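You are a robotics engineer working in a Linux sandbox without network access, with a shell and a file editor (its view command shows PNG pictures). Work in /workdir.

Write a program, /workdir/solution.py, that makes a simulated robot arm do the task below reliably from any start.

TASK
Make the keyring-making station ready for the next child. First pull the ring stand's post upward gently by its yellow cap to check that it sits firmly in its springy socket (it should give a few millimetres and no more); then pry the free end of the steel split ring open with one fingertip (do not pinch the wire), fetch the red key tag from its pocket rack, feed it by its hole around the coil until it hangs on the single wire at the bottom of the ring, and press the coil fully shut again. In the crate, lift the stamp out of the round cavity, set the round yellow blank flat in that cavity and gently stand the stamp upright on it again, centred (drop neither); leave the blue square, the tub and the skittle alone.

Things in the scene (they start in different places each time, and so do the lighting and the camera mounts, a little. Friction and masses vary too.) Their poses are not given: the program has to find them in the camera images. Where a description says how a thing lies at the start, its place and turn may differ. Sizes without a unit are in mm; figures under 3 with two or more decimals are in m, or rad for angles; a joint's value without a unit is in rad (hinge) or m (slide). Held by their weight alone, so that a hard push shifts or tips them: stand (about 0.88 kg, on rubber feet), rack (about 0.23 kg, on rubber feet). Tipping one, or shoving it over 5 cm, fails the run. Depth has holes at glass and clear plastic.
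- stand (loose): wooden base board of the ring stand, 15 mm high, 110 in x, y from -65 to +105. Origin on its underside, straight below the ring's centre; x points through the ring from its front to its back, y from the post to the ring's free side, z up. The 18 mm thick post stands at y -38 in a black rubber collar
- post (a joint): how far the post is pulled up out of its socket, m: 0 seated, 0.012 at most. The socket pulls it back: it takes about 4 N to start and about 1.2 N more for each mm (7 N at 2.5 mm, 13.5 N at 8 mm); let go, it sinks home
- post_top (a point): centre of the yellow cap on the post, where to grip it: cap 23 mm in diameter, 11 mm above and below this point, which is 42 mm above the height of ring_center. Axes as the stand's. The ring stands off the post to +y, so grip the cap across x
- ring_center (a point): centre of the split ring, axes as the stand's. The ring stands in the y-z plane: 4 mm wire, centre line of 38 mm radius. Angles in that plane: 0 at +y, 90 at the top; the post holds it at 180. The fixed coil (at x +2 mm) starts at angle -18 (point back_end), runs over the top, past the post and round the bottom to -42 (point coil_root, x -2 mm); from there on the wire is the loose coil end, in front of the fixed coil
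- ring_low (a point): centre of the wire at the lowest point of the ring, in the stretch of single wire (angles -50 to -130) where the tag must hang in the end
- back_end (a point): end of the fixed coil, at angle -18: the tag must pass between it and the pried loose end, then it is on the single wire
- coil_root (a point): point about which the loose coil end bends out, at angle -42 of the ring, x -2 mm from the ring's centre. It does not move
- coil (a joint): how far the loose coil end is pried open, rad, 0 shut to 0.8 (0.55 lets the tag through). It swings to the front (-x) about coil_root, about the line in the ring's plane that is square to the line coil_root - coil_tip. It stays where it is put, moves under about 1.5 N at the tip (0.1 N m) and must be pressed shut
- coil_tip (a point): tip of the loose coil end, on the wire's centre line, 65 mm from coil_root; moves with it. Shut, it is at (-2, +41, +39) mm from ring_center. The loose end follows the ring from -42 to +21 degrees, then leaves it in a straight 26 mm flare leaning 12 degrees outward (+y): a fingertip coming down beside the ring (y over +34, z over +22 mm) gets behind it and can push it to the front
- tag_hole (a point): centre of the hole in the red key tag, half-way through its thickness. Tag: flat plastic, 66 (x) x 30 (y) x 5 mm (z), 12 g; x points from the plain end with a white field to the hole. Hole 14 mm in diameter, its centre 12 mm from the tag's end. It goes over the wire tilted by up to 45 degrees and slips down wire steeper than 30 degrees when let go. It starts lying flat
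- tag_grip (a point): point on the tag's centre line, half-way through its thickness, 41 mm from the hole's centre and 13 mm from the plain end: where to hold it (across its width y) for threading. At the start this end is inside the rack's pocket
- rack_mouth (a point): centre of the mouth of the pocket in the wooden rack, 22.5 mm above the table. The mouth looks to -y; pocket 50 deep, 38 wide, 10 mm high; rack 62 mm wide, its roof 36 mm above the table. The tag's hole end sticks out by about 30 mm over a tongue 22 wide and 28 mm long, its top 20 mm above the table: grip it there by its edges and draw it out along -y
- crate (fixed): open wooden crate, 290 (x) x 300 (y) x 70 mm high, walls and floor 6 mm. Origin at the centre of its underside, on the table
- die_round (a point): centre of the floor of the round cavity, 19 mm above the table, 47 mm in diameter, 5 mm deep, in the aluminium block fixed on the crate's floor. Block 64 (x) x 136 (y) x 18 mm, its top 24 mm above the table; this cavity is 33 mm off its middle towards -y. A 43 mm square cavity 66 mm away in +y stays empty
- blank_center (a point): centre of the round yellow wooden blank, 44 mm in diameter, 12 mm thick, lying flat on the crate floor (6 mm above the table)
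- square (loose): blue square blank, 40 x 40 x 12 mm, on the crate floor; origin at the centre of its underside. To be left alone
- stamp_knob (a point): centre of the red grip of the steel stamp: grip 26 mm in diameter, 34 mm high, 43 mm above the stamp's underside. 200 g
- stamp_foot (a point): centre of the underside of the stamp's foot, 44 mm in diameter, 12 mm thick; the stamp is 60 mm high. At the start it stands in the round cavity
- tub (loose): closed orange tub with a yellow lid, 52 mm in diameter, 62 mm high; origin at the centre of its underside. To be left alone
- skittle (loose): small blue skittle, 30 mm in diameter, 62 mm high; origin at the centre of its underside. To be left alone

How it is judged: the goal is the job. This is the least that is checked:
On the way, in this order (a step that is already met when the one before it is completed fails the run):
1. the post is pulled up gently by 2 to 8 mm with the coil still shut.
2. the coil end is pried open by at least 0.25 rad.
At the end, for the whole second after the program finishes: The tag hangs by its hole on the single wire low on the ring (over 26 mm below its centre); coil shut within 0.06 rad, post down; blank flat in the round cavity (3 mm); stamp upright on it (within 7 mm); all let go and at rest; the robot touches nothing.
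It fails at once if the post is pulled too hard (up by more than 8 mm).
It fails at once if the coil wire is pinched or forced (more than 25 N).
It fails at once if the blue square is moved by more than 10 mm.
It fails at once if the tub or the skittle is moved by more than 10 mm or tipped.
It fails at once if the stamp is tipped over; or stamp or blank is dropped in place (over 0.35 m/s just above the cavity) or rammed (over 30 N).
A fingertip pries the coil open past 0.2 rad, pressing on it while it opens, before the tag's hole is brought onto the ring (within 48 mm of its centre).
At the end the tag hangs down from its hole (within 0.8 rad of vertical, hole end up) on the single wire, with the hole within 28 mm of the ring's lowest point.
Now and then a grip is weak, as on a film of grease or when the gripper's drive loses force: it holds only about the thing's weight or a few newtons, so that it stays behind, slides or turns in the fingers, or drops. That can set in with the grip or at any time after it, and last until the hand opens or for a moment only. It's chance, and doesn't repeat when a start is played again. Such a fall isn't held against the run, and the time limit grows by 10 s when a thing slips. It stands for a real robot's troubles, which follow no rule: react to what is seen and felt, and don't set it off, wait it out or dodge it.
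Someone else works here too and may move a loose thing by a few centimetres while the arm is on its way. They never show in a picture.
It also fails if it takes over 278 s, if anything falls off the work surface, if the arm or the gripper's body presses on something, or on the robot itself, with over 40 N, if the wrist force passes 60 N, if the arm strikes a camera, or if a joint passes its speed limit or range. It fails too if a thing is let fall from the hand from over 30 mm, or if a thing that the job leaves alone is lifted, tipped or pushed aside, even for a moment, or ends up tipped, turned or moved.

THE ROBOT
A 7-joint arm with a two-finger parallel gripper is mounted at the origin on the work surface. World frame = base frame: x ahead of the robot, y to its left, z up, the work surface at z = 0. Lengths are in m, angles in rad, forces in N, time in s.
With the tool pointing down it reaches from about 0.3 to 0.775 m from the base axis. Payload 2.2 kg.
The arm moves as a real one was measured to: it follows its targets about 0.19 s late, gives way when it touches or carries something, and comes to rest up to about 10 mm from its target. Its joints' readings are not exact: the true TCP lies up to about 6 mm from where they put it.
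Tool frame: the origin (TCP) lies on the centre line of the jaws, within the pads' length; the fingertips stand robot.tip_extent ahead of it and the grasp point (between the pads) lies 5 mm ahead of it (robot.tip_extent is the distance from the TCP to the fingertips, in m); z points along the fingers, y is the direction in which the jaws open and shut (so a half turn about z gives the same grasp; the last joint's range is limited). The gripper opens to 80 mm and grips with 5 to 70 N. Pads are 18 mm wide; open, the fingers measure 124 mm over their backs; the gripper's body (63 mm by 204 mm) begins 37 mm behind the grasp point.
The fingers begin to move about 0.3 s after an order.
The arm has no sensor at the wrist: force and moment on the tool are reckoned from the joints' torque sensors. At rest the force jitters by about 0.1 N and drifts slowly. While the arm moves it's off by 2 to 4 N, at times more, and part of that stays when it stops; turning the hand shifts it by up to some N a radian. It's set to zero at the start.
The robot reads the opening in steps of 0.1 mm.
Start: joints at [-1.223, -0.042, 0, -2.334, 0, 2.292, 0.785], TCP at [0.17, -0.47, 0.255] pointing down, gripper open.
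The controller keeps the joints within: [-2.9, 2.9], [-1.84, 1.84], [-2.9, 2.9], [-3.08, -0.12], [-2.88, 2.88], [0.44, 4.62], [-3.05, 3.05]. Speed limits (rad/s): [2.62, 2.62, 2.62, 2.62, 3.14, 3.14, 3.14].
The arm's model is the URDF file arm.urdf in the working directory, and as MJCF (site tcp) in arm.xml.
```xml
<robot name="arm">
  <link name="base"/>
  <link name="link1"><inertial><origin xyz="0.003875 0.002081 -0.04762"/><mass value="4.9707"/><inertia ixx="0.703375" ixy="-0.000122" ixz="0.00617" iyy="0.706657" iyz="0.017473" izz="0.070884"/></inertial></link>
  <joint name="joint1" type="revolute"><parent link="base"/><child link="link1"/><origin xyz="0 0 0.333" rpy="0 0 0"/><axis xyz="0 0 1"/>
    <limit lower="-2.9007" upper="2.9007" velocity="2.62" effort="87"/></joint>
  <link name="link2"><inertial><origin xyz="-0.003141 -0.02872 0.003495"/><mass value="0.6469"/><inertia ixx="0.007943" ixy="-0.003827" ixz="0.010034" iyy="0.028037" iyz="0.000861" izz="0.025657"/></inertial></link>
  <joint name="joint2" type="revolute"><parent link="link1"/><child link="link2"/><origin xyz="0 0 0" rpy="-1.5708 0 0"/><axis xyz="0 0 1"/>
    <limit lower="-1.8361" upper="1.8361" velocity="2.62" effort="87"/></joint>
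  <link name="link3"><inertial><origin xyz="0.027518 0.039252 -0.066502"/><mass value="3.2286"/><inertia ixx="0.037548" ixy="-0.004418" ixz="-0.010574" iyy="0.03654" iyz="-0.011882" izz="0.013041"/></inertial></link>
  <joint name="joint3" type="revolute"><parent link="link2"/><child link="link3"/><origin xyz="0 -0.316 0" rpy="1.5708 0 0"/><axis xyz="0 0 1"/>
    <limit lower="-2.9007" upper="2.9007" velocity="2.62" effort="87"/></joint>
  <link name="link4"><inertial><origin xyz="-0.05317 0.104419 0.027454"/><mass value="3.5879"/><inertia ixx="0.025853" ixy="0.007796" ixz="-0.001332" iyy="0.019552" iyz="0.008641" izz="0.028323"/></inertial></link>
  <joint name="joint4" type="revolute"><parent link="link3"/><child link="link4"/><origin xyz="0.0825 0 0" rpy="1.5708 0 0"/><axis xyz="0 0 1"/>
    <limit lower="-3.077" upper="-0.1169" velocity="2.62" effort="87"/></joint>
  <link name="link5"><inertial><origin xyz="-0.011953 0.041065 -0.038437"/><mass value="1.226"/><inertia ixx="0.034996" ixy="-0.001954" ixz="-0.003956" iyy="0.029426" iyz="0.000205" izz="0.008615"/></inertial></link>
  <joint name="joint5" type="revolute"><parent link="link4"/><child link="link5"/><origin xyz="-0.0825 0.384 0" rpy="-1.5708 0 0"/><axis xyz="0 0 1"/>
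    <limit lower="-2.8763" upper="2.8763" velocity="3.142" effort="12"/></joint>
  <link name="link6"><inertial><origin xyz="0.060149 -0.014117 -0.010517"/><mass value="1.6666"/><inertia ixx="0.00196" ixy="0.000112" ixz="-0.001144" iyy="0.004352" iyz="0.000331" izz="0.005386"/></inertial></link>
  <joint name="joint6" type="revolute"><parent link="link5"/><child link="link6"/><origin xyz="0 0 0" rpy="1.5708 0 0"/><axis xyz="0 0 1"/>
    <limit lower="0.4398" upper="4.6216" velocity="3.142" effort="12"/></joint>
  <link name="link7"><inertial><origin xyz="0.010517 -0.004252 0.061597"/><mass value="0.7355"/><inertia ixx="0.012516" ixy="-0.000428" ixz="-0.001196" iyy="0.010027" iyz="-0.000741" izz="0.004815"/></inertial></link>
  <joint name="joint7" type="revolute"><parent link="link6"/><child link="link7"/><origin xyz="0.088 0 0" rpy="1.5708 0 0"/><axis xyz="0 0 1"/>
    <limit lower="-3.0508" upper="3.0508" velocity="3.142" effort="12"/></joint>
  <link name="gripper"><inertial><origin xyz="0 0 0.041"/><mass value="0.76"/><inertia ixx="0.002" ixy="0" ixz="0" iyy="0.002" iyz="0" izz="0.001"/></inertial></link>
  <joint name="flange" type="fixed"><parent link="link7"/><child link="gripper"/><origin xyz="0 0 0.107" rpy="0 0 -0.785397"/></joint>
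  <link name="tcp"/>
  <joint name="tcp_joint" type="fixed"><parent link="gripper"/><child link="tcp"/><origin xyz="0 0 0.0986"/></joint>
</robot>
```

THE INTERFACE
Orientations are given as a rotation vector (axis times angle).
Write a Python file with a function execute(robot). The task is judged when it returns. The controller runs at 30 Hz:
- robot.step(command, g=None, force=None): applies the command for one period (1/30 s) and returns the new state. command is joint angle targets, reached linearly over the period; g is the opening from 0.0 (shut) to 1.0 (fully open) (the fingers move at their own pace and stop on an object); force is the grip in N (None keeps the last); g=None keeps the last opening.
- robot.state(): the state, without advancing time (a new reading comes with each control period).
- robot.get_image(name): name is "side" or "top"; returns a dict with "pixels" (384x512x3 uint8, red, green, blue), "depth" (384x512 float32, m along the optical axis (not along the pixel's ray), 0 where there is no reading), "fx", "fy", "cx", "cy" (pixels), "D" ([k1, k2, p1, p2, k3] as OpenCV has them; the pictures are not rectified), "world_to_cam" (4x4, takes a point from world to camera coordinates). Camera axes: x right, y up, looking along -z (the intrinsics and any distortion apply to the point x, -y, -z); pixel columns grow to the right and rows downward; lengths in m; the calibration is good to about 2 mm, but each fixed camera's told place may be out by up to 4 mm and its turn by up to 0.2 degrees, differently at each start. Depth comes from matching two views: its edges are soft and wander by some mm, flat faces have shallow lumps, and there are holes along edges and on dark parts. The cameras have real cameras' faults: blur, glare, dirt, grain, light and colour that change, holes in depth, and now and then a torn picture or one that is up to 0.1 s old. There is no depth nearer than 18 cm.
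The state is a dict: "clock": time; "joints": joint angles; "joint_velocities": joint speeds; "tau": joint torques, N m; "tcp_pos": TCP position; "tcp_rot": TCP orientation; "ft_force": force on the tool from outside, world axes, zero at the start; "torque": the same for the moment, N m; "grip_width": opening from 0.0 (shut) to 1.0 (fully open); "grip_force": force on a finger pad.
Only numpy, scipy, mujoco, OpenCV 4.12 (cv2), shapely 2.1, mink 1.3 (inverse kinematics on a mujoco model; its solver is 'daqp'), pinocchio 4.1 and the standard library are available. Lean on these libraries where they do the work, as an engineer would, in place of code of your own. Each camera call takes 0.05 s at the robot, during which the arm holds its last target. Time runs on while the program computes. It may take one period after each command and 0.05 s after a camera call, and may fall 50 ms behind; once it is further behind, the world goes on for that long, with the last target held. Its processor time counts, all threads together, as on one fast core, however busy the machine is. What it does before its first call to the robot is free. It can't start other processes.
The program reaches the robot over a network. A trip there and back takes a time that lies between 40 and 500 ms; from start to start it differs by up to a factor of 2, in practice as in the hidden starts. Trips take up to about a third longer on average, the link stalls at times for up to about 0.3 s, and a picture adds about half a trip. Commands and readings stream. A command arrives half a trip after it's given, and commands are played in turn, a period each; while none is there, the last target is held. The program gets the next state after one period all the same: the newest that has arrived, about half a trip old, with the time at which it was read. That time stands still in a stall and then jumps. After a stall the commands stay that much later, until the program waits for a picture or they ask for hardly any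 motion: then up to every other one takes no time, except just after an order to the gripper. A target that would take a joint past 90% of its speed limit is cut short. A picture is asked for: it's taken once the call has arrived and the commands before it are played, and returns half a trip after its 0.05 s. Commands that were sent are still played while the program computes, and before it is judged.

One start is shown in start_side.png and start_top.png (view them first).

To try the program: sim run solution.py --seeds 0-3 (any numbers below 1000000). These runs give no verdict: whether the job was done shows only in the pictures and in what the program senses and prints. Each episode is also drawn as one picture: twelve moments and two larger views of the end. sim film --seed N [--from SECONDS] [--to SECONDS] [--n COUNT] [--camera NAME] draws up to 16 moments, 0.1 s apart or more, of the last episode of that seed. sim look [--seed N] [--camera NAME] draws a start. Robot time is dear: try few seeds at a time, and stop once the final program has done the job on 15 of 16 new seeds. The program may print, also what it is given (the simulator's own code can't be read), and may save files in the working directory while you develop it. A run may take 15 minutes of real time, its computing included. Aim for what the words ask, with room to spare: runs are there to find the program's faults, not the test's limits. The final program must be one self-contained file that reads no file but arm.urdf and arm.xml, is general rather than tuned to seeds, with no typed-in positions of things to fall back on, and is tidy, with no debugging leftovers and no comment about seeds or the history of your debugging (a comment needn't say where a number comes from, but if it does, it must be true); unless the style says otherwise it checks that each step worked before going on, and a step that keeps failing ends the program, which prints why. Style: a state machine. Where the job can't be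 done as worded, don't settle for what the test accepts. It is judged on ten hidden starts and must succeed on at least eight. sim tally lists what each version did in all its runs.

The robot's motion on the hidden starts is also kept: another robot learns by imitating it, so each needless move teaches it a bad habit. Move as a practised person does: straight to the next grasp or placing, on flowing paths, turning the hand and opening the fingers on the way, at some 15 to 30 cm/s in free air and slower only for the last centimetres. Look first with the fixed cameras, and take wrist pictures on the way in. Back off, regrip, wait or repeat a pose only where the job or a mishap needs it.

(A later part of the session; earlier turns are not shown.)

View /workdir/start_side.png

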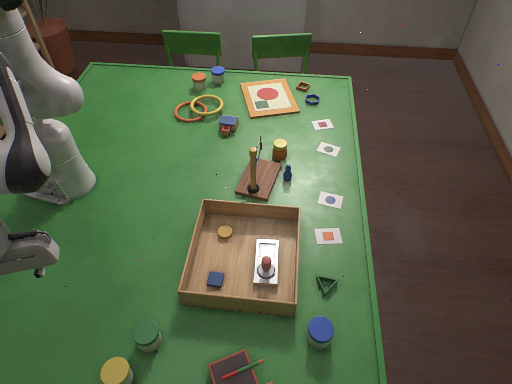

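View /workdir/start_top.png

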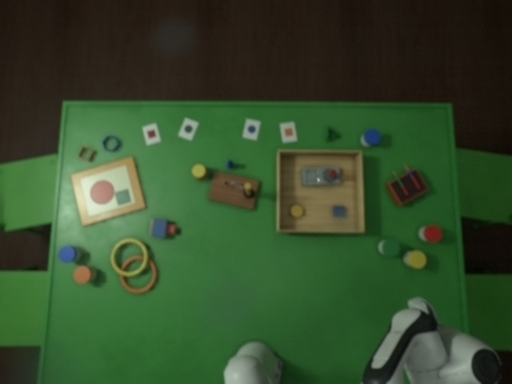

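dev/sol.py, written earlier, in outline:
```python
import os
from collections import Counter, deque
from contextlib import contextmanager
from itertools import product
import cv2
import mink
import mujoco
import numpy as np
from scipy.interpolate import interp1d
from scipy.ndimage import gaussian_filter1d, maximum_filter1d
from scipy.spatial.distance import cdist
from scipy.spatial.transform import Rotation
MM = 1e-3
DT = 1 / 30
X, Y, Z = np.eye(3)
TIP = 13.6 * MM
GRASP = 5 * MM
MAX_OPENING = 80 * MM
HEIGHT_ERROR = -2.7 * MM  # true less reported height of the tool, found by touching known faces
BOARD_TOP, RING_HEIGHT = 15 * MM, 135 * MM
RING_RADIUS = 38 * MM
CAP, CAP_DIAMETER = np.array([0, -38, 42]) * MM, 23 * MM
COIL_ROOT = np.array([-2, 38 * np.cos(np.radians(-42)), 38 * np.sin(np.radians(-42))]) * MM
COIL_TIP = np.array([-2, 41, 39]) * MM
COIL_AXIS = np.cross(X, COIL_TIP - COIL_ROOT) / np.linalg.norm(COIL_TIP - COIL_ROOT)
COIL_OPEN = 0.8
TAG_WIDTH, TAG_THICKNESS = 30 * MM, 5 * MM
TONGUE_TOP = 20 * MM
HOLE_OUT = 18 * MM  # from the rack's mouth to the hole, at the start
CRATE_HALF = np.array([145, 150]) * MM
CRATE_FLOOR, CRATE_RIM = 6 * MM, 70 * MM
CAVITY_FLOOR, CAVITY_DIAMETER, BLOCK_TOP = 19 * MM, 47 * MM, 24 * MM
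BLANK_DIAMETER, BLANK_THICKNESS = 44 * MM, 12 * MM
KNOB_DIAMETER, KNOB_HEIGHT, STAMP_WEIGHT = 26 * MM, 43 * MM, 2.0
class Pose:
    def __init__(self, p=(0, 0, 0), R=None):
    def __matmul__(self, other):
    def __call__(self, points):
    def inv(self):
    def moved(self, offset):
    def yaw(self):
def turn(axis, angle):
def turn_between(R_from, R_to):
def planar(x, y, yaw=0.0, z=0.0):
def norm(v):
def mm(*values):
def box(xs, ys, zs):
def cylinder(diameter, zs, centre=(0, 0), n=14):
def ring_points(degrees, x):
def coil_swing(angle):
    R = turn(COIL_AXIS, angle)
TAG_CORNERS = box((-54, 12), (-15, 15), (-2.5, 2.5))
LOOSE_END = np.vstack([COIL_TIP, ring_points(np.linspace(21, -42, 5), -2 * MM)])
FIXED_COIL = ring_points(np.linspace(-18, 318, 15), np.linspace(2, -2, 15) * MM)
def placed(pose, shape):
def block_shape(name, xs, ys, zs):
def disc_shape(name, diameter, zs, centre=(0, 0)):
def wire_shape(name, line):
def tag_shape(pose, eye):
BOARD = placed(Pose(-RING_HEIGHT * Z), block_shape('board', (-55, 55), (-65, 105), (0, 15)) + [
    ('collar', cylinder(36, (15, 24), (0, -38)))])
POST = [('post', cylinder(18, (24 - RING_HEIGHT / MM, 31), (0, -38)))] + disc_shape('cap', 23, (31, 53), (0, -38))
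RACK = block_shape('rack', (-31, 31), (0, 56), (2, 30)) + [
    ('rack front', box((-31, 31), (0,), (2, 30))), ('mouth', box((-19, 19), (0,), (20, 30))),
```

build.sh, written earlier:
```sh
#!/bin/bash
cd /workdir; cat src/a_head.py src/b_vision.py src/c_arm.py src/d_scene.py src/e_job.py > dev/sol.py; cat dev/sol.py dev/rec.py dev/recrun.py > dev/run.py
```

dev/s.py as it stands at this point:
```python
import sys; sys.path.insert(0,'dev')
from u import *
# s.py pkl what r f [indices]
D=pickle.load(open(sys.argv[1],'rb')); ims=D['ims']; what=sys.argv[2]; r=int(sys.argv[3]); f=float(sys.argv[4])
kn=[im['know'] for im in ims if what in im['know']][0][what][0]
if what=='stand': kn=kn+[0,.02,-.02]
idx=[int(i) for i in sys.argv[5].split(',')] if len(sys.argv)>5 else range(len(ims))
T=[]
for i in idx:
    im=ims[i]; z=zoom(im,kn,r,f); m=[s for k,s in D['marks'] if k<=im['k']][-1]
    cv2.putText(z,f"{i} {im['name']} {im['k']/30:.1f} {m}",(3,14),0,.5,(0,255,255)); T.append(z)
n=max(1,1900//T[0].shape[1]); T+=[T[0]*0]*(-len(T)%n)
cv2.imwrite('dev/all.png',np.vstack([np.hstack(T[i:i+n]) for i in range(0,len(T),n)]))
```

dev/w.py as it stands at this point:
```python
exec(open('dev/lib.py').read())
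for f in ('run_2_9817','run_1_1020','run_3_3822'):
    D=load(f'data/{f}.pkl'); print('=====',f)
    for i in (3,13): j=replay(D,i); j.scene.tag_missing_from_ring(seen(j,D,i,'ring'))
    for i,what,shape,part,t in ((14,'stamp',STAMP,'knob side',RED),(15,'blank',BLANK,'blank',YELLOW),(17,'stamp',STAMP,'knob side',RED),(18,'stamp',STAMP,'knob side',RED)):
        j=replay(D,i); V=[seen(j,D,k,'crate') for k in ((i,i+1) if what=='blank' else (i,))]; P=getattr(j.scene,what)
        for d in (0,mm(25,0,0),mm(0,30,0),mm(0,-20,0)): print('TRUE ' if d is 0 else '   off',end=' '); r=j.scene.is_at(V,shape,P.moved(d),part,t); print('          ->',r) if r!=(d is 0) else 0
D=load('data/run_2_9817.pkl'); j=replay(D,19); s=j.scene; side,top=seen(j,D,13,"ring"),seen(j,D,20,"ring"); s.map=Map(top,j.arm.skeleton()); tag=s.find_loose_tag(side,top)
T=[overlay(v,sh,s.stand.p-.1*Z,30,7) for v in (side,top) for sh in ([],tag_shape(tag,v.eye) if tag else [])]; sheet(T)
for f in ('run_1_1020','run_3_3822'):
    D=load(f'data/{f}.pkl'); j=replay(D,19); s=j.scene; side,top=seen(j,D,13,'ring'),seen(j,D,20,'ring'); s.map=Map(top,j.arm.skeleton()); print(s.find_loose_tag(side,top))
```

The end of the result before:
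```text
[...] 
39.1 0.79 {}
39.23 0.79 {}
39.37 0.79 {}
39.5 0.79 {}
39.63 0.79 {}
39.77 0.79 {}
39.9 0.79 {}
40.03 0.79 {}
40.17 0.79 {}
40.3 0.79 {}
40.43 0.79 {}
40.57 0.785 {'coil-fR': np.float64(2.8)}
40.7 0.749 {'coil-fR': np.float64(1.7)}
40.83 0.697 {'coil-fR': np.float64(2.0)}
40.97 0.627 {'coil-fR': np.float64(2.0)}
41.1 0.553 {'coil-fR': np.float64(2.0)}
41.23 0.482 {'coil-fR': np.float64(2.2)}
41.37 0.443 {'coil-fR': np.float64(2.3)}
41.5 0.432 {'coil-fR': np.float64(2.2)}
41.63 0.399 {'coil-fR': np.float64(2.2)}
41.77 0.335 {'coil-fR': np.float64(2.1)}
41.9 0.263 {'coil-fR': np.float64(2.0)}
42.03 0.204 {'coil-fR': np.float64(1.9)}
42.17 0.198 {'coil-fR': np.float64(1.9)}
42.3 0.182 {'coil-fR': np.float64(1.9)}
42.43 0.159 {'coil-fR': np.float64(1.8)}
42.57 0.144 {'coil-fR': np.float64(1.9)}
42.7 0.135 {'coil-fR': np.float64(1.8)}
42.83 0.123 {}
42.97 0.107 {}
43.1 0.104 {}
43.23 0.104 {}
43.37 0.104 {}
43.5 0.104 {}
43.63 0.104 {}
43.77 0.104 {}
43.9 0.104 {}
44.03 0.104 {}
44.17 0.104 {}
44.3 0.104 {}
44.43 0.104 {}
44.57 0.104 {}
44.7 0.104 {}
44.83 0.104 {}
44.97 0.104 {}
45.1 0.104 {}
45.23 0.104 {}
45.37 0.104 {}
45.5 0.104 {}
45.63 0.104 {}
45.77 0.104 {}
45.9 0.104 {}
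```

```bash
cd /workdir && python - <<'E'
import pickle,numpy as np,sys
sys.path.insert(0,'dev')
from sol import *
np.set_printoptions(precision=1,suppress=True,linewidth=200)
L=pickle.load(open('/tmp/f0.pkl','rb'))
S=planar(.5737,.143,-.245,.135).inv()
for l in L[::4]:
    if 40<l[0]<45: print(round(l[0],2),round(l[2],3),l[5],S(l[7])*1e3-[40,0,13.6], coil_swing(l[2])(COIL_TIP)*1e3,l[3],l[4])
E
time sim look --seed 20 --camera top; sim --help
```

```text
40.03 0.79 {} [-61.6  34.9  12.4] [-48.6  37.2  19.9] [ -1.8   2.9 -42.7] [0. 0. 0.]
40.17 0.79 {} [-61.3  35.1  12.4] [-48.6  37.2  19.9] [ -0.6   3.  -42.6] [0. 0. 0.]
40.3 0.79 {} [-59.4  35.4  12.2] [-48.6  37.2  19.9] [ -3.1   3.  -42.5] [0. 0. 0.]
40.43 0.79 {} [-55.6  35.5  12.4] [-48.6  37.2  19.9] [ -1.3   2.9 -42.7] [0. 0. 0.]
40.57 0.785 {'coil-fR': np.float64(2.8)} [-51.5  35.7  13.7] [-48.4  37.3  20.1] [ -0.3   2.8 -42.5] [-2.6  0.9  0.6]
40.7 0.749 {'coil-fR': np.float64(1.7)} [-49.9  36.1  15.2] [-46.7  37.6  21.8] [ -3.4   3.  -42.5] [-1.8  0.1 -0.3]
40.83 0.697 {'coil-fR': np.float64(2.0)} [-47.3  36.6  17.5] [-44.2  38.   24. ] [ -2.5   3.1 -42.7] [-2.   0.3 -0.1]
40.97 0.627 {'coil-fR': np.float64(2.0)} [-43.7  37.2  20.4] [-40.5  38.6  26.7] [ -1.4   3.2 -42.7] [-1.9  0.4  0. ]
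41.1 0.553 {'coil-fR': np.float64(2.0)} [-39.6  37.8  23.2] [-36.5  39.1  29.4] [ -3.6   3.1 -42.4] [-2.   0.5  0.3]
41.23 0.482 {'coil-fR': np.float64(2.2)} [-35.6  38.3  25.6] [-32.4  39.5  31.7] [ -2.2   3.  -42.7] [-2.2  0.4  0.8]
41.37 0.443 {'coil-fR': np.float64(2.3)} [-33.3  38.6  26.8] [-30.1  39.8  32.8] [ -0.2   2.8 -42.5] [-2.3  0.3  1.3]
41.5 0.432 {'coil-fR': np.float64(2.2)} [-32.6  38.6  27.1] [-29.5  39.8  33.1] [ -2.5   2.9 -42.6] [-2.2  0.2  1.1]
41.63 0.399 {'coil-fR': np.float64(2.2)} [-30.7  38.9  28. ] [-27.5  40.   33.9] [ -2.    3.  -42.7] [-2.1  0.5  1. ]
41.77 0.335 {'coil-fR': np.float64(2.1)} [-26.8  39.2  29.6] [-23.6  40.3  35.4] [ -0.3   2.8 -42.5] [-2.   0.6  1.1]
41.9 0.263 {'coil-fR': np.float64(2.0)} [-22.2  39.5  31.2] [-19.1  40.6  36.8] [ -2.9   3.  -42.6] [-1.9  0.7  1.3]
42.03 0.204 {'coil-fR': np.float64(1.9)} [-18.5  39.7  32.2] [-15.3  40.7  37.7] [ -2.9   3.1 -42.6] [-1.8  0.7  1.4]
42.17 0.198 {'coil-fR': np.float64(1.9)} [-18.1  39.8  32.3] [-14.9  40.8  37.7] [ -1.    3.  -42.6] [-1.8  0.7  1.4]
42.3 0.182 {'coil-fR': np.float64(1.9)} [-17.   39.8  32.6] [-13.9  40.8  37.9] [ -3.1   3.2 -42.5] [-1.7  0.9  1.3]
42.43 0.159 {'coil-fR': np.float64(1.8)} [-15.6  39.9  32.9] [-12.4  40.8  38.2] [ -2.8   2.9 -42.6] [-1.6  1.1  1.4]
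42.57 0.144 {'coil-fR': np.float64(1.9)} [-14.6  39.9  33. ] [-11.4  40.9  38.3] [ -0.2   2.9 -42.5] [-1.7  1.   1.7]
42.7 0.135 {'coil-fR': np.float64(1.8)} [-14.   39.9  33.1] [-10.8  40.9  38.4] [ -1.9   2.8 -42.6] [-1.6  1.1  1.7]
42.83 0.123 {} [-13.3  39.6  32.6] [-10.   40.9  38.5] [ -2.3   2.9 -42.6] [0. 0. 0.]
42.97 0.107 {} [-12.2  38.4  31.6] [-9.  40.9 38.6] [ -0.2   2.8 -42.5] [0. 0. 0.]
43.1 0.104 {} [-12.1  37.6  31. ] [-8.8 40.9 38.7] [ -2.1   2.9 -42.7] [0. 0. 0.]
43.23 0.104 {} [-12.3  37.2  30.4] [-8.8 40.9 38.7] [ -3.2   3.  -42.5] [0. 0. 0.]
43.37 0.104 {} [-12.6  37.   29.8] [-8.8 40.9 38.7] [ -1.1   3.  -42.7] [0. 0. 0.]
43.5 0.104 {} [-12.9  36.8  29.1] [-8.8 40.9 38.7] [ -2.6   3.1 -42.6] [0. 0. 0.]
43.63 0.104 {} [-13.3  36.8  28.7] [-8.8 40.9 38.7] [ -3.2   2.9 -42.5] [0. 0. 0.]
43.77 0.104 {} [-14.1  37.4  30.7] [-8.8 40.9 38.7] [ -0.5   2.9 -42.6] [0. 0. 0.]
43.9 0.104 {} [-15.4  37.6  39.8] [-8.8 40.9 38.7] [ -1.4   2.8 -42.6] [0. 0. 0.]
44.03 0.104 {} [-15.7  38.2  55. ] [-8.8 40.9 38.7] [ -2.6   2.9 -42.6] [0. 0. 0.]
44.17 0.104 {} [-16.   38.7  66.9] [-8.8 40.9 38.7] [ -0.6   2.8 -42.6] [0. 0. 0.]
44.3 0.104 {} [-16.5  39.   70.8] [-8.8 40.9 38.7] [ -1.7   2.8 -42.7] [0. 0. 0.]
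44.43 0.104 {} [-16.7  39.2  71. ] [-8.8 40.9 38.7] [ -3.4   3.  -42.5] [0. 0. 0.]
44.57 0.104 {} [-16.7  39.2  71. ] [-8.8 40.9 38.7] [ -1.5   3.  -42.7] [0. 0. 0.]
44.7 0.104 {} [-17.4  39.4  70.8] [-8.8 40.9 38.7] [ -2.2   3.1 -42.7] [0. 0. 0.]
44.83 0.104 {} [-19.4  39.4  70.1] [-8.8 40.9 38.7] [ -3.4   2.9 -42.4] [0. 0. 0.]
44.97 0.104 {} [-20.8  39.3  69.8] [-8.8 40.9 38.7] [ -1.    2.9 -42.7] [0. 0. 0.]
picture: /workdir/pics/look_3.png
usage: sim [-h] {run,look,film,tally} ...

positional arguments:
  {run,look,film,tally}

options:
  -h, --help            show this help message and exit

real	0m2.096s
user	0m0.024s
sys	0m0.012s
```

```bash
cd /workdir && cat dev/rec.py; grep -n "stall" -B2 -A12 dev/fake.py | head -90; cat dev/q.py
```

View /workdir/pics/look_3.png

```text

# ---- recording wrapper (development only)
import pickle, time
class Rec:
    def __init__(s,r): s.r=r; s.log=[]; s.ims=[]; s.marks=[]; s.arm=None; s.tip_extent=r.tip_extent; s.notes={}
    def state(s): return s.r.state()
    def step(s,c,g=None,force=None):
        st=s.r.step(c,g,force); a=s.arm
        s.log.append((np.array(c),g,st,None if a is None else np.r_[a.target.p,a.error,a.offset,a.push])); return st
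    def get_image(s,n):
        im=s.r.get_image(n); im['name']=n; im['state']=s.r.state(); im['k']=len(s.log); s.ims.append(im); return im
    def mark(s,t): s.marks.append((len(s.log),t))
    def save(s,tag):
        k=len([f for f in os.listdir('/workdir/data') if f.startswith(tag)])
        key=int(abs(s.ims[0]['world_to_cam'][0,3])*1e6)%10000
        fn=f'/workdir/data/{tag}_{k}_{key}.pkl'; pickle.dump(dict(log=s.log,ims=s.ims,marks=s.marks,notes=s.notes),open(fn,'wb')); print('saved',fn)
56-        m.dof_frictionloss[:7]=(x[18:25]+x[40]*np.array([0,30,1,20,1,2,0]))*(1+r.normal(0,mis,7)); m.dof_damping[:7]=x[9:16]; m.dof_solref[:7]=[.01,1]; m.dof_solimp[:7]=[.99,.999,.001,.5,2]
57-        d.qpos[:7]=[-1.223,-.042,0,-2.334,0,2.292,.785]; d.qpos[7:9]=.04; mujoco.mj_forward(m,d)
58:        s.cmd=d.qpos[:7].copy(); s.queue=collections.deque(); s.hist=collections.deque(); s.gq=collections.deque(); s.g=1.; s.gf=20; s.gp=.04; s.J=np.zeros((6,m.nv)); s.fe=np.zeros(3); s.log=[]; s.stall=0; s.weak=1; s.hook=None
59-        s.hb=[m.body(n).id for n in('gripper','fL','fR')]; s.peak={}; s.read()
60-    def read(s):
61-        d=s.d; m=s.m; F=np.zeros(3); w=np.zeros(6); gf=0; pk=collections.Counter()
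62-        for i in range(d.ncon):
63-            c=d.contact[i]; b=m.geom_bodyid[[c.geom1,c.geom2]]; mujoco.mj_contactForce(m,d,i,w); v=c.frame.reshape(3,3).T@w[:3]
64-            F+=v*(int(b[1] in s.hb)-int(b[0] in s.hb)); gf+=w[0]/2*(b[0] in s.hb[1:] or b[1] in s.hb[1:])
65-            pk['-'.join(sorted(m.body(k).name for k in b))]+=w[0]
66-        for k,v in pk.items(): s.peak[k]=max(s.peak.get(k,0),v)
67-        s.pk=pk; mv=min(1,np.abs(d.qvel[:7]).max()/.02); s.fe+=mv*(-s.fe*.04+s.rng.normal(0,.3,3)); s.F=F
68-        s.hist.append(dict(clock=d.time,joints=d.qpos[:7]+s.rng.normal(0,3e-5,7),joint_velocities=d.qvel[:7].copy(),tcp_pos=d.site_xpos[0].copy(),tcp_rot=Rotation.from_matrix(d.site_xmat[0].reshape(3,3)).as_rotvec(),ft_force=F+s.fe+s.rng.normal(0,.1,3),torque=np.zeros(3),grip_width=round(d.qpos[7:9].sum(),4)/.08,grip_force=gf))
69-    def period(s):
70-        m,d=s.m,s.d; new=s.cmd
71:        if s.stall>0: s.stall-=1
72-        else:
73:            if s.rng.random()<.003: s.stall=s.rng.integers(3,9)
74-            for _ in range(2):
75-                if s.queue and s.queue[0][0]<=d.time+1e-6:
76-                    t,new,g,gf=s.queue.popleft(); s.gq.append((d.time+.3,g,gf))
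77-                    if np.abs(new-s.cmd).max()>5e-4: break
78-        while s.gq and s.gq[0][0]<=d.time: _,s.g,s.gf=s.gq.popleft()
79-        for i in range(32):
80-            c=s.cmd+(new-s.cmd)*(i+1)/32; mujoco.mj_step1(m,d)
81-            if i%4==0: mujoco.mj_jacBody(m,d,s.J[:3],s.J[3:],8); J=s.J[:,:7]
82-            e=c-d.qpos[:7]
83-            d.qfrc_applied[:7]=s.Kq*e+J.T@(s.Kx*(J@e)-s.Dx*(J@d.qvel[:7]))+d.qfrc_bias[:7]+s.b
84-            s.gp+=np.clip(s.g*.04-s.gp,-.045/960,.045/960); q=d.qpos[7:9].mean(); lim=s.gf*s.weak; s.gp=np.clip(s.gp,q-s.gf/2e4,q+s.gf/2e4)
85-            d.qfrc_applied[7:9]=np.clip(2e4*(s.gp-q),-lim,s.gf); mujoco.mj_step2(m,d)
--
87-        if s.hook: s.hook(s)
88-    def state(s):
89:        while len(s.hist)>1 and s.hist[1]['clock']<=s.d.time-s.trip/2 and s.stall==0: s.hist.popleft()
90-        return s.hist[0]
91-    def step(s,c,g=None,force=None):
92-        s.queue.append((s.d.time+s.trip/2+.04,np.array(c),g,force)); s.period(); return s.state()
93-    def get_image(s,name):
94-        t=s.d.time
95-        while s.queue or s.d.time<t+.05+1.5*s.trip: s.period()
96-        return None
import sys; sys.path.insert(0,'dev')
import pickle
exec(open('dev/sol.py').read())
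from u import plot
np.set_printoptions(precision=1,suppress=True,linewidth=170)
D=pickle.load(open(sys.argv[1],'rb')); log=D['log']; t=np.arange(len(log))/30
a,b=float(sys.argv[3]),float(sys.argv[4]); k=np.flatnonzero((t>=a)&(t<=b))
fr=[im['know'][sys.argv[2]] for im in D['ims'] if sys.argv[2] in im['know'] and im['k']<=k[0]+1] or [im['know'][sys.argv[2]] for im in D['ims'] if sys.argv[2] in im['know']][:1]
Fr=Pose(*fr[-1])
S=[l[2] for l in log]; E=np.array([l[3] for l in log]); P=Fr.inv()(np.array([s['tcp_pos'] for s in S])+E[:,9:12]); T=Fr.inv()(E[:,:3]+E[:,9:12]); F=np.array([s['ft_force'] for s in S])@Fr.R
pan=[('xyz'[j]+' meas/target',t,np.c_[P[:,j],T[:,j]]*1e3) for j in range(3)]+[('err',t,np.clip(E[:,3:6]@Fr.R*1e3,-8,8)),('F',t,np.clip(F-F[k[0]],-15,15)),('pad',t,[[min(l[2]['grip_force'],3),l[2]['grip_force']/20] for l in log]),('width',t,[[l[1]*80,l[2]['grip_width']*80] for l in log]),('qd',t,[s['joint_velocities'] for s in S])]
plot([(n,t[k],np.array(y)[k]) for n,_,y in pan],H=190,marks=[(i/30,s) for i,s in D['marks']])
for im in D['ims']:
    if a<=im['k']/30<=b: print(im['name'],im['k']/30,im['know']['offset']*1e3,im['know']['coil'])
```

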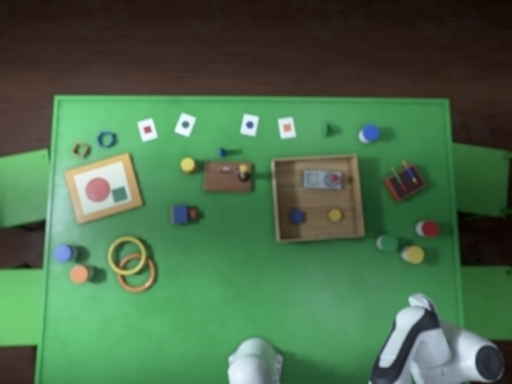

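```bash
cd /workdir && mkdir -p looks && for s in $(seq 21 68); do p=$(sim look --seed $s --camera top | sed 's/picture: //'); mv $p looks/t$s.png; done; python - <<'E'
import cv2,numpy as np
T=[]
for s in range(21,69):
    im=cv2.imread(f'looks/t{s}.png')[135:255,150:385]; im=cv2.resize(im,None,fx=1.35,fy=1.35,interpolation=cv2.INTER_CUBIC); cv2.putText(im,str(s),(3,14),0,.5,(255,255,255)); T.append(im)
cv2.imwrite('dev/all.png',np.vstack([np.hstack(T[i:i+6]) for i in range(0,48,6)]))
E
```

```bash
cd /workdir && python - <<'E'
import pickle,numpy as np,glob
np.set_printoptions(precision=2,suppress=True,linewidth=200)
for f in sorted(glob.glob('data/run_*.pkl')):
    D=pickle.load(open(f,'rb')); log=D['log']; c=np.array([l[2]['clock'] for l in log]); P=np.array([l[2]['tcp_pos'] for l in log]); T=np.array([l[3][:3] for l in log])
    ks={im['k'] for im in D['ims']}; dc=np.diff(c)*30
    print(f,len(log),'hist dc',np.unique(np.round(dc[[i for i in range(len(dc)) if i+1 not in ks]]),return_counts=True))
    sp=np.r_[0,np.linalg.norm(np.diff(T,axis=0),axis=1)*30]
    lag=[]
    for i in range(40,len(log)):
        j=np.argmin(np.linalg.norm(T[i-35:i+1]-P[i],axis=1)); 
        if sp[i-35+j]>.03 and 2<j<33 and sp[i-35+j-2:i-35+j+3].min()>.02: lag.append((i,35-j))
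    lag=np.array(lag); print('  lag hist',np.unique(lag[:,1],return_counts=True))
    for i in np.flatnonzero(dc>3):
        if i+1 not in ks: print('   jump',i,round(dc[i]),[int(l) for k,l in lag if i-14<k<i+25])
E
```

View /workdir/dev/all.png

```text
data/run_0_9817.pkl 2378 hist dc (array([0., 1., 2., 3., 4., 5., 6., 7., 9.]), array([  37, 2321,    3,    1,    2,    1,    2,    1,    1]))
  lag hist (array([ 3,  6,  8,  9, 10, 11, 12, 13, 14, 15, 16, 17, 18, 19, 21, 22, 23, 24, 25, 28, 29, 30]), array([  1,   1,   1,  14, 357, 149,  32,  22,   4,  41,  32,  16,  34,   2,   1,   1,   2,   1,   1,   1,   1,   2]))
   jump 726 7 [10, 11, 11, 11, 12, 13, 13, 14, 15, 15, 16, 16, 16, 17, 17, 17, 17, 17, 17, 17, 17, 17, 17, 16]
   jump 793 6 [15, 15, 15, 11, 11, 11, 11]
   jump 1203 4 [10, 10, 11, 12, 12, 13, 13, 14, 14, 15, 15, 16, 16, 16, 16, 16, 16, 16, 16, 16, 16, 15, 16, 16]
   jump 1638 5 [11, 11, 11, 11, 11, 11, 11]
   jump 1790 6 []
   jump 2180 9 [18, 18, 18, 18, 18, 18, 18]
   jump 2193 4 [18, 18, 18, 18, 18, 18, 18, 18, 18, 18, 18, 18, 18, 18, 18, 18, 18, 18, 18, 18]
data/run_1_1020.pkl 2583 hist dc (array([1., 3., 4.]), array([2569,    1,    1]))
  lag hist (array([ 7,  8,  9, 10, 11, 12, 13, 14, 15, 16, 17, 18, 19]), array([  1,   1,  17, 296, 300,  42,  40,   2,   1,   1,   1,   1,   1]))
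   jump 707 3 [11, 11, 11, 11, 11, 11, 11, 10]
   jump 1896 4 [11, 11, 11, 11, 11, 11, 11]
data/run_2_9817.pkl 2678 hist dc (array([0., 1., 2., 3., 4., 6., 7., 8., 9.]), array([  41, 2611,    6,    1,    2,    2,    1,    1,    1]))
  lag hist (array([ 9, 10, 11, 12, 13, 14, 15, 16, 17, 18, 19, 20]), array([  2, 290, 159,  29,  56,  38,  33,  42,  49,  21,   3,   1]))
   jump 700 7 [11, 11, 11, 11, 12, 12, 13, 13, 14, 14, 15, 15, 16, 16, 16, 16, 16, 16, 16, 16, 16, 16, 16, 16]
   jump 1150 4 []
   jump 1743 6 []
   jump 1928 6 [11, 11, 11, 11, 11, 11, 11]
   jump 2116 9 [11, 11, 11, 11, 12, 13, 14, 15, 16, 17, 18, 19, 20, 19, 18, 18, 18, 18, 18, 18, 17, 17, 17, 17]
   jump 2129 4 [11, 11, 11, 11, 12, 13, 14, 15, 16, 17, 18, 19, 20, 19, 18, 18, 18, 18, 18, 18, 17, 17, 17, 17, 17, 17, 17, 17, 17, 17, 17, 17, 17, 17, 17, 17, 17]
   jump 2496 8 [10, 10, 10, 11, 11, 12, 12, 13, 14, 15, 15, 16, 16, 17, 17, 17, 17, 17, 17, 16, 16, 16, 16, 16]
data/run_3_3822.pkl 2623 hist dc (array([0., 1., 2., 3., 5., 6.]), array([  11, 2592,    3,    3,    1,    1]))
  lag hist (array([ 7,  8,  9, 10, 11, 12, 13, 14, 15, 16, 17, 32]), array([  9, 247, 352,  73,  43,  16,   3,   2,   4,   3,   1,   1]))
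   jump 496 5 [9, 10, 10, 9, 10, 10, 10, 11, 12, 12, 13, 13, 14, 15, 15, 15, 16, 16]
   jump 853 3 []
   jump 1903 6 [10, 9, 9, 9, 9, 9, 9, 9]
```

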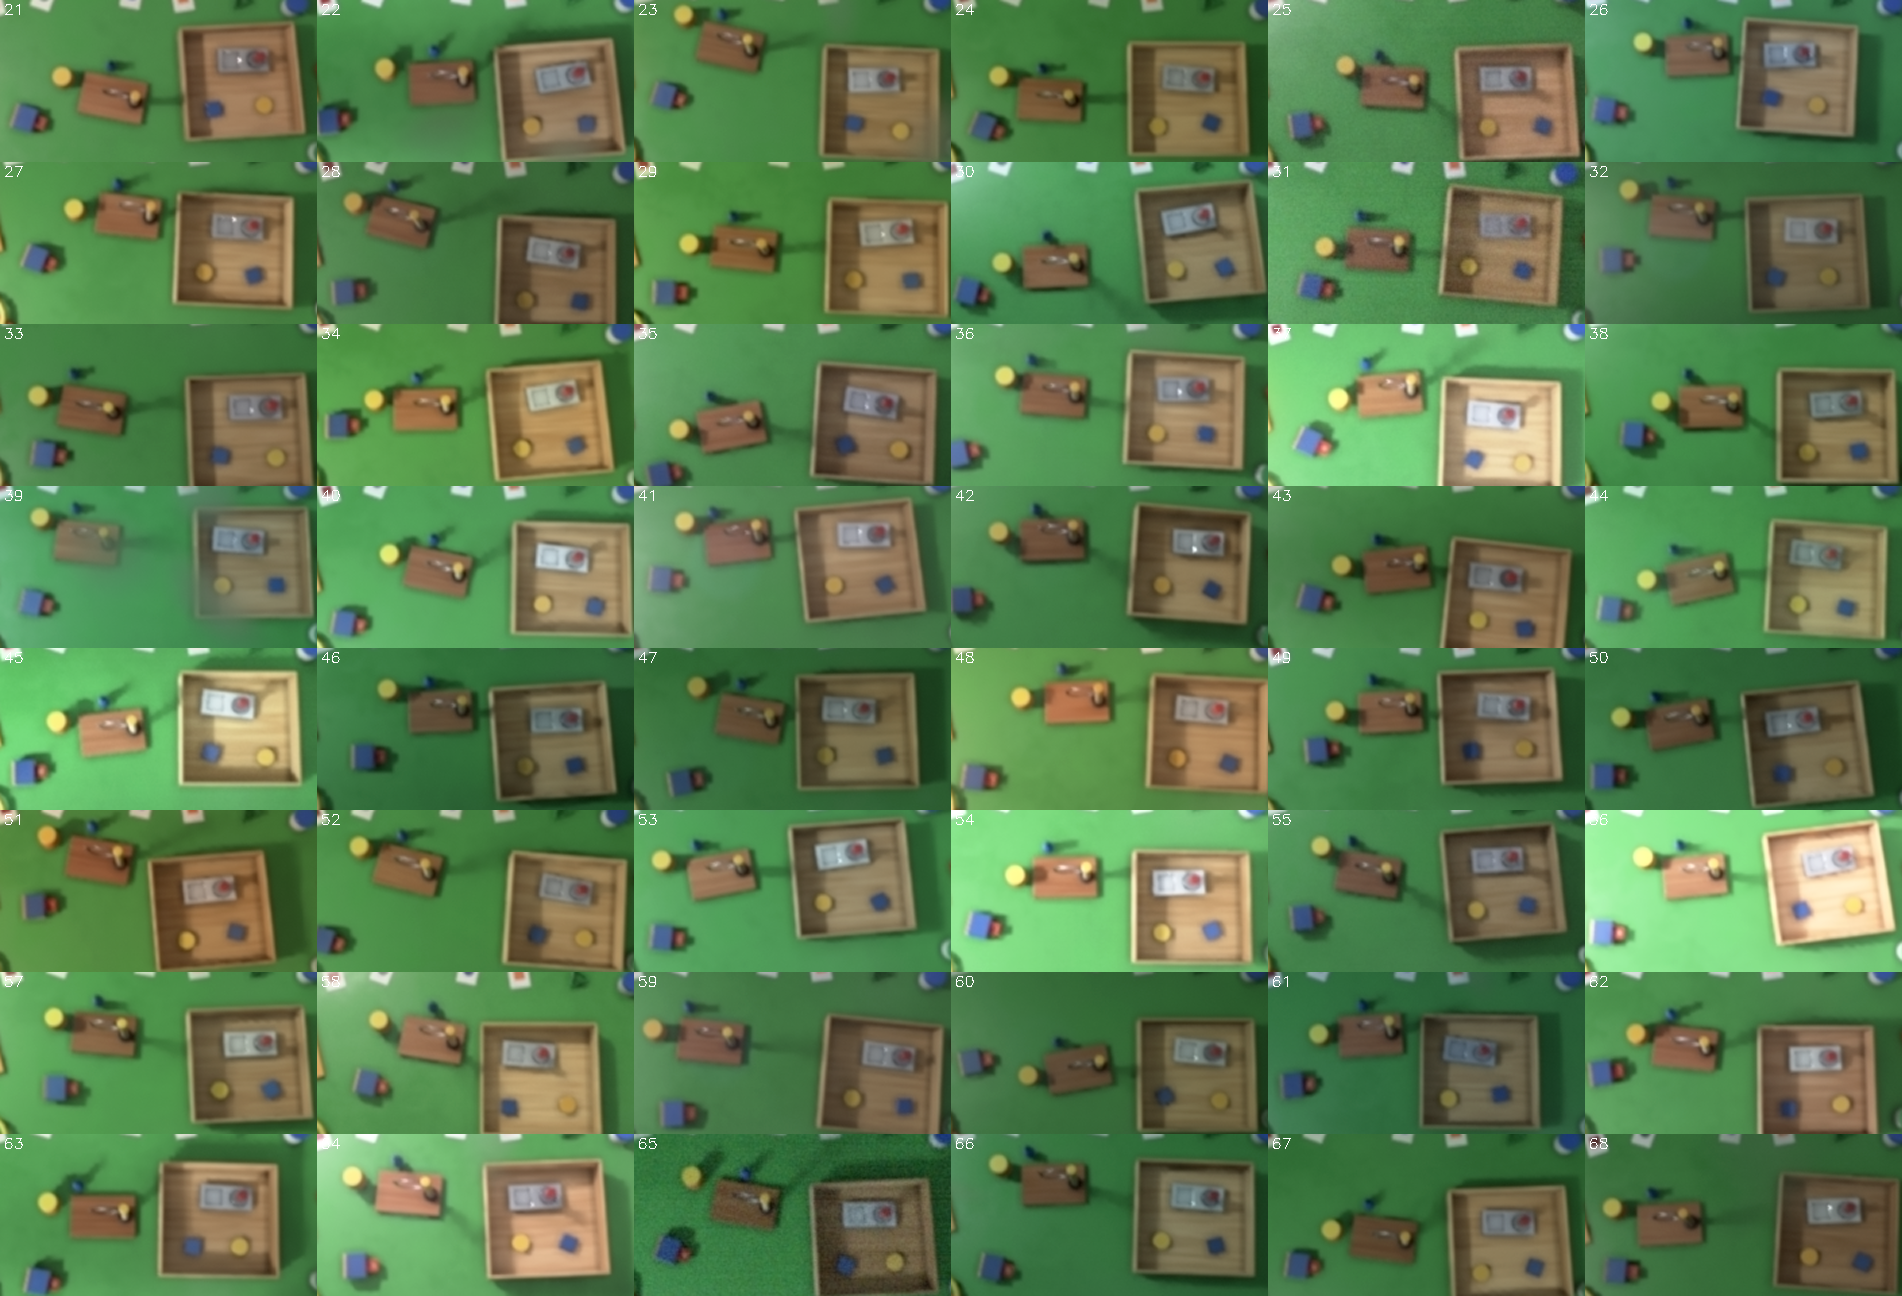

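```bash
cd /workdir && export OMP_NUM_THREADS=1 OPENBLAS_NUM_THREADS=1 && dev/build.sh && python - <<'E'
exec(open('dev/lib.py').read())
D=load('data/run_3_3822.pkl'); print([(k,m) for k,m in D['marks']])
for i,im in enumerate(D['ims']): print(i,im['name'],im['k'],round(im['know']['coil'],3))
st=know(D,4,'stand'); rk=know(D,4,'rack'); print(st.p,st.yaw,rk.p,rk.yaw)
L=coil_swing(.75)(LOOSE_END); pts=st(np.vstack([np.linspace(a,b,5) for a,b in zip(L,L[1:])]))
for k in range(500,1000,10):
    l=D['log'][k]; T=Pose(l[2]['tcp_pos']+l[3][9:12],turn(l[2]['tcp_rot'],1)); c=[clearance([T],p[None],.04)[0] for p in pts]; j=np.argmin(c)
    if c[j]<.02: print(k,rk.inv()(T.p)*1e3,round(c[j]*1e3,1),T.inv()(pts[j])*1e3)
E
sed -n 1,50p dev/fake.py | grep -n "gripper" | cut -c1-900; grep -n "geom" arm.xml | head -30
```

```text
[(0, 'survey'), (0, 'pull_post'), (269, 'pry_coil'), (434, 'draw_tag'), (645, 'take_tag'), (694, 'thread_tag'), (840, 'feed'), (909, 'p-1'), (954, 'p1'), (1067, 'p-1'), (1112, 'p1'), (1366, 'shut_coil'), (1599, 'park_stamp'), (1904, 'lay_blank'), (2263, 'replace_stamp')]
0 top 0 0.0
1 side 0 0.0
2 side 94 0.0
3 side 434 0.0
4 side 478 0.731
5 side 690 0.731
6 top 690 0.731
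7 side 787 0.731
8 top 787 0.731
9 side 909 0.731
10 top 909 0.731
11 side 1345 0.731
12 top 1345 0.731
13 side 1599 0.731
14 side 1664 -0.001
15 side 1964 -0.001
16 top 1964 -0.001
17 side 2324 -0.001
18 side 2623 -0.001
19 side 2623 -0.001
20 top 2623 -0.001
[0.63 0.09 0.14] -0.21218360335143285 [0.51 0.31 0.  ] -0.305452305084085
900 [ 128.02 -143.54  117.06] 16.5 [-31.45   1.58 -24.42]
910 [ 130.07 -143.12  113.9 ] 16.2 [-32.55   1.2  -27.86]
920 [ 130.02 -143.11  113.73] 16.3 [-32.72   1.19 -27.94]
930 [ 127.43 -143.52  111.1 ] 19.7 [-36.43   1.38 -27.78]
970 [ 127.61 -143.38  110.81] 19.8 [-36.61   1.31 -28.  ]
980 [ 127.8  -143.44  111.35] 19.2 [-35.94   1.21 -27.97]
990 [ 129.68 -142.99  113.14] 16.7 [-33.29   0.89 -28.2 ]
```

```bash
cd /workdir && export OMP_NUM_THREADS=1 OPENBLAS_NUM_THREADS=1 && sed -n 1,30p dev/fake.py | cut -c1-700; python - <<'E'
exec(open('dev/lib.py').read())
for f in ['run_1_1020','run_2_9817']:
    D=load(f'data/{f}.pkl')
    st=know(D,4,'stand'); rk=know(D,4,'rack'); print(st.p,st.yaw,rk.p,rk.yaw)
    L=coil_swing(.75)(LOOSE_END); pts=st(np.vstack([np.linspace(a,b,5) for a,b in zip(L,L[1:])]))
    for k in range(500,800,10):
        l=D['log'][k]; T=Pose(l[2]['tcp_pos']+l[3][9:12],turn(l[2]['tcp_rot'],1)); c=[clearance([T],p[None],.04)[0] for p in pts]; j=np.argmin(c)
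        if c[j]<.02: print(k,rk.inv()(T.p)*1e3,round(c[j]*1e3,1),T.inv()(pts[j])*1e3)
E
for s in 3 4 5; do sim look --seed $s --camera top; done
```

```text
"""Private stand-in for the robot, built from the task text and the fitted arm."""
import numpy as np, mujoco, collections, re
from scipy.spatial.transform import Rotation
def f(a): return ' '.join(f'{x:.5f}' for x in np.ravel(a))
def scene(P):
    mm=1e-3; s=''
    R=38
    def pt(a,x): return np.array([x,R*np.cos(np.radians(a)),R*np.sin(np.radians(a))])*mm
    fx=[pt(a,x) for a,x in zip(np.linspace(-18,318,29),np.linspace(2,-2,29))]
    root=pt(-42,-2); tip=np.array([-2,41,39])*mm; ls=[pt(a,-2)-root for a in np.linspace(-42,21,6)]+[tip-root]
    ax=np.cross([1,0,0],tip-root); ax/=np.linalg.norm(ax)
    cap=lambda L,n:''.join(f'<geom name="{n}{i}" type="capsule" size=".002" fromto="{f(a)} {f(b)}" mass=".001" friction="{P["mu_wire"]}" contype="2" conaffinity="1"/>' for i,(a,b) in enumerate(zip(L[:-1],L[1:])))
    x,y,a=P['stand']
    s+=f'''<body name="stand" pos="{x} {y} 0" euler="0 0 {a}"><freejoint/><geom name="board" type="box" size=".055 .085 .0075" pos="0 .02 .0075" mass="{P['mass']-.08}" friction="1"/>
    <body name="ring" pos="0 0 .135" gravcomp="1"><joint name="post" type="slide" axis="0 0 1" range="0 .012" stiffness="1200" springref="-.00333" damping="15" solreflimit=".004 1"/>
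    <geom name="postg" type="cylinder" size=".009 .07" pos="0 -.038 -.04" mass=".04" contype="2" conaffinity="1"/><geom name="cap" type="cylinder" size=".0115 .011" pos="0 -.038 .042" mass=".005" contype="2" conaffinity="1"/>{cap(fx,'fix')}
    <body name="coil" pos="{f(root)}"><joint name="coil" axis="{f(ax)}" range="0 .8" frictionloss=".1" damping=".005" armature="2e-4" solreflimit=".004 1" solimpfriction=".99 .999 .001"/>{cap(ls,'loose')}</body></body></body>'''
    x,y,a=P['rack']
    bx=lambda xs,ys,zs,e='':f'<geom type="box" size="{f(np.diff([xs,ys,zs])*mm/2)}" pos="{f(np.mean([xs,ys,zs],1)*mm)}" {e}/>'
    s+=f'<body name="rack" pos="{x} {y} 0" euler="0 0 {a}"><freejoint/>'+bx((-31,31),(0,56),(0,20),'mass=".17" friction=".5"')+bx((-11,11),(-28,0),(0,20),'mass=".02" friction=".5"')+''.join(bx(*k,'mass=".01" friction=".4"') for k in[((-31,-19),(0,56),(20,30)),((19,31),(0,56),(20,30)),((-19,19),(50,56),(20,30)),((-31,31),(0,56),(30,36))])+'</body>'
    h=np.array([x,y])+np.array([np.sin(a),-np.cos(a)])*(P['out']-.012)
    e='friction=".3" mass=".0005"'
    g=bx((-54,-7),(-15,15),(-2.5,2.5),'friction=".3" mass=".009"')+bx((7,12),(-15,15),(-2.5,2.5),e)+bx((-7,7),(7,15),(-2.5,2.5),e)+bx((-7,7),(-15,-7),(-2.5,2.5),e)
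    for k in range(4):
        t=np.pi/4+k*np.pi/2; g+=f'<geom type="box" size=".0015 .003 .0025" pos="{.0085*np.cos(t)} {.0085*np.sin(t)} 0" euler="0 0 {t}" {e.replace(".0005",".0001")}/>'
    s+=f'<body name="tag" pos="{f(h)} .0226" euler="0 0 {a-np.pi/2}"><freejoint/>{g}</body>'
    x,y,a=P['crate']
    s+=f'<body name="crate" pos="{x} {y} 0" euler="0 0 {a}">'+''.join(bx(*k,'friction=".5"') for k in[((-145,145),(-150,150),(0,6)),((-145,-139),(-150,150),(6,70)),((139,145),(-150,150),(6,70)),((-145,145),(-150,-144),(6,70)),((-145,145),(144,150),(6,70))])+'</body>'
    x,y,a=P['die']
    g=bx((-32,32),(-35,101),(6,19),'friction=".4"')+bx((-32,32),(24,44),(19,24),'friction=".4"')
[0.59 0.14 0.14] 0.17428725875255022 [0.47 0.29 0.  ] -0.09364861857617365
[0.57 0.14 0.14] -0.2455604185060775 [0.51 0.32 0.  ] 0.03809695958189753
picture: /workdir/pics/look_52.png
picture: /workdir/pics/look_53.png
picture: /workdir/pics/look_54.png
```

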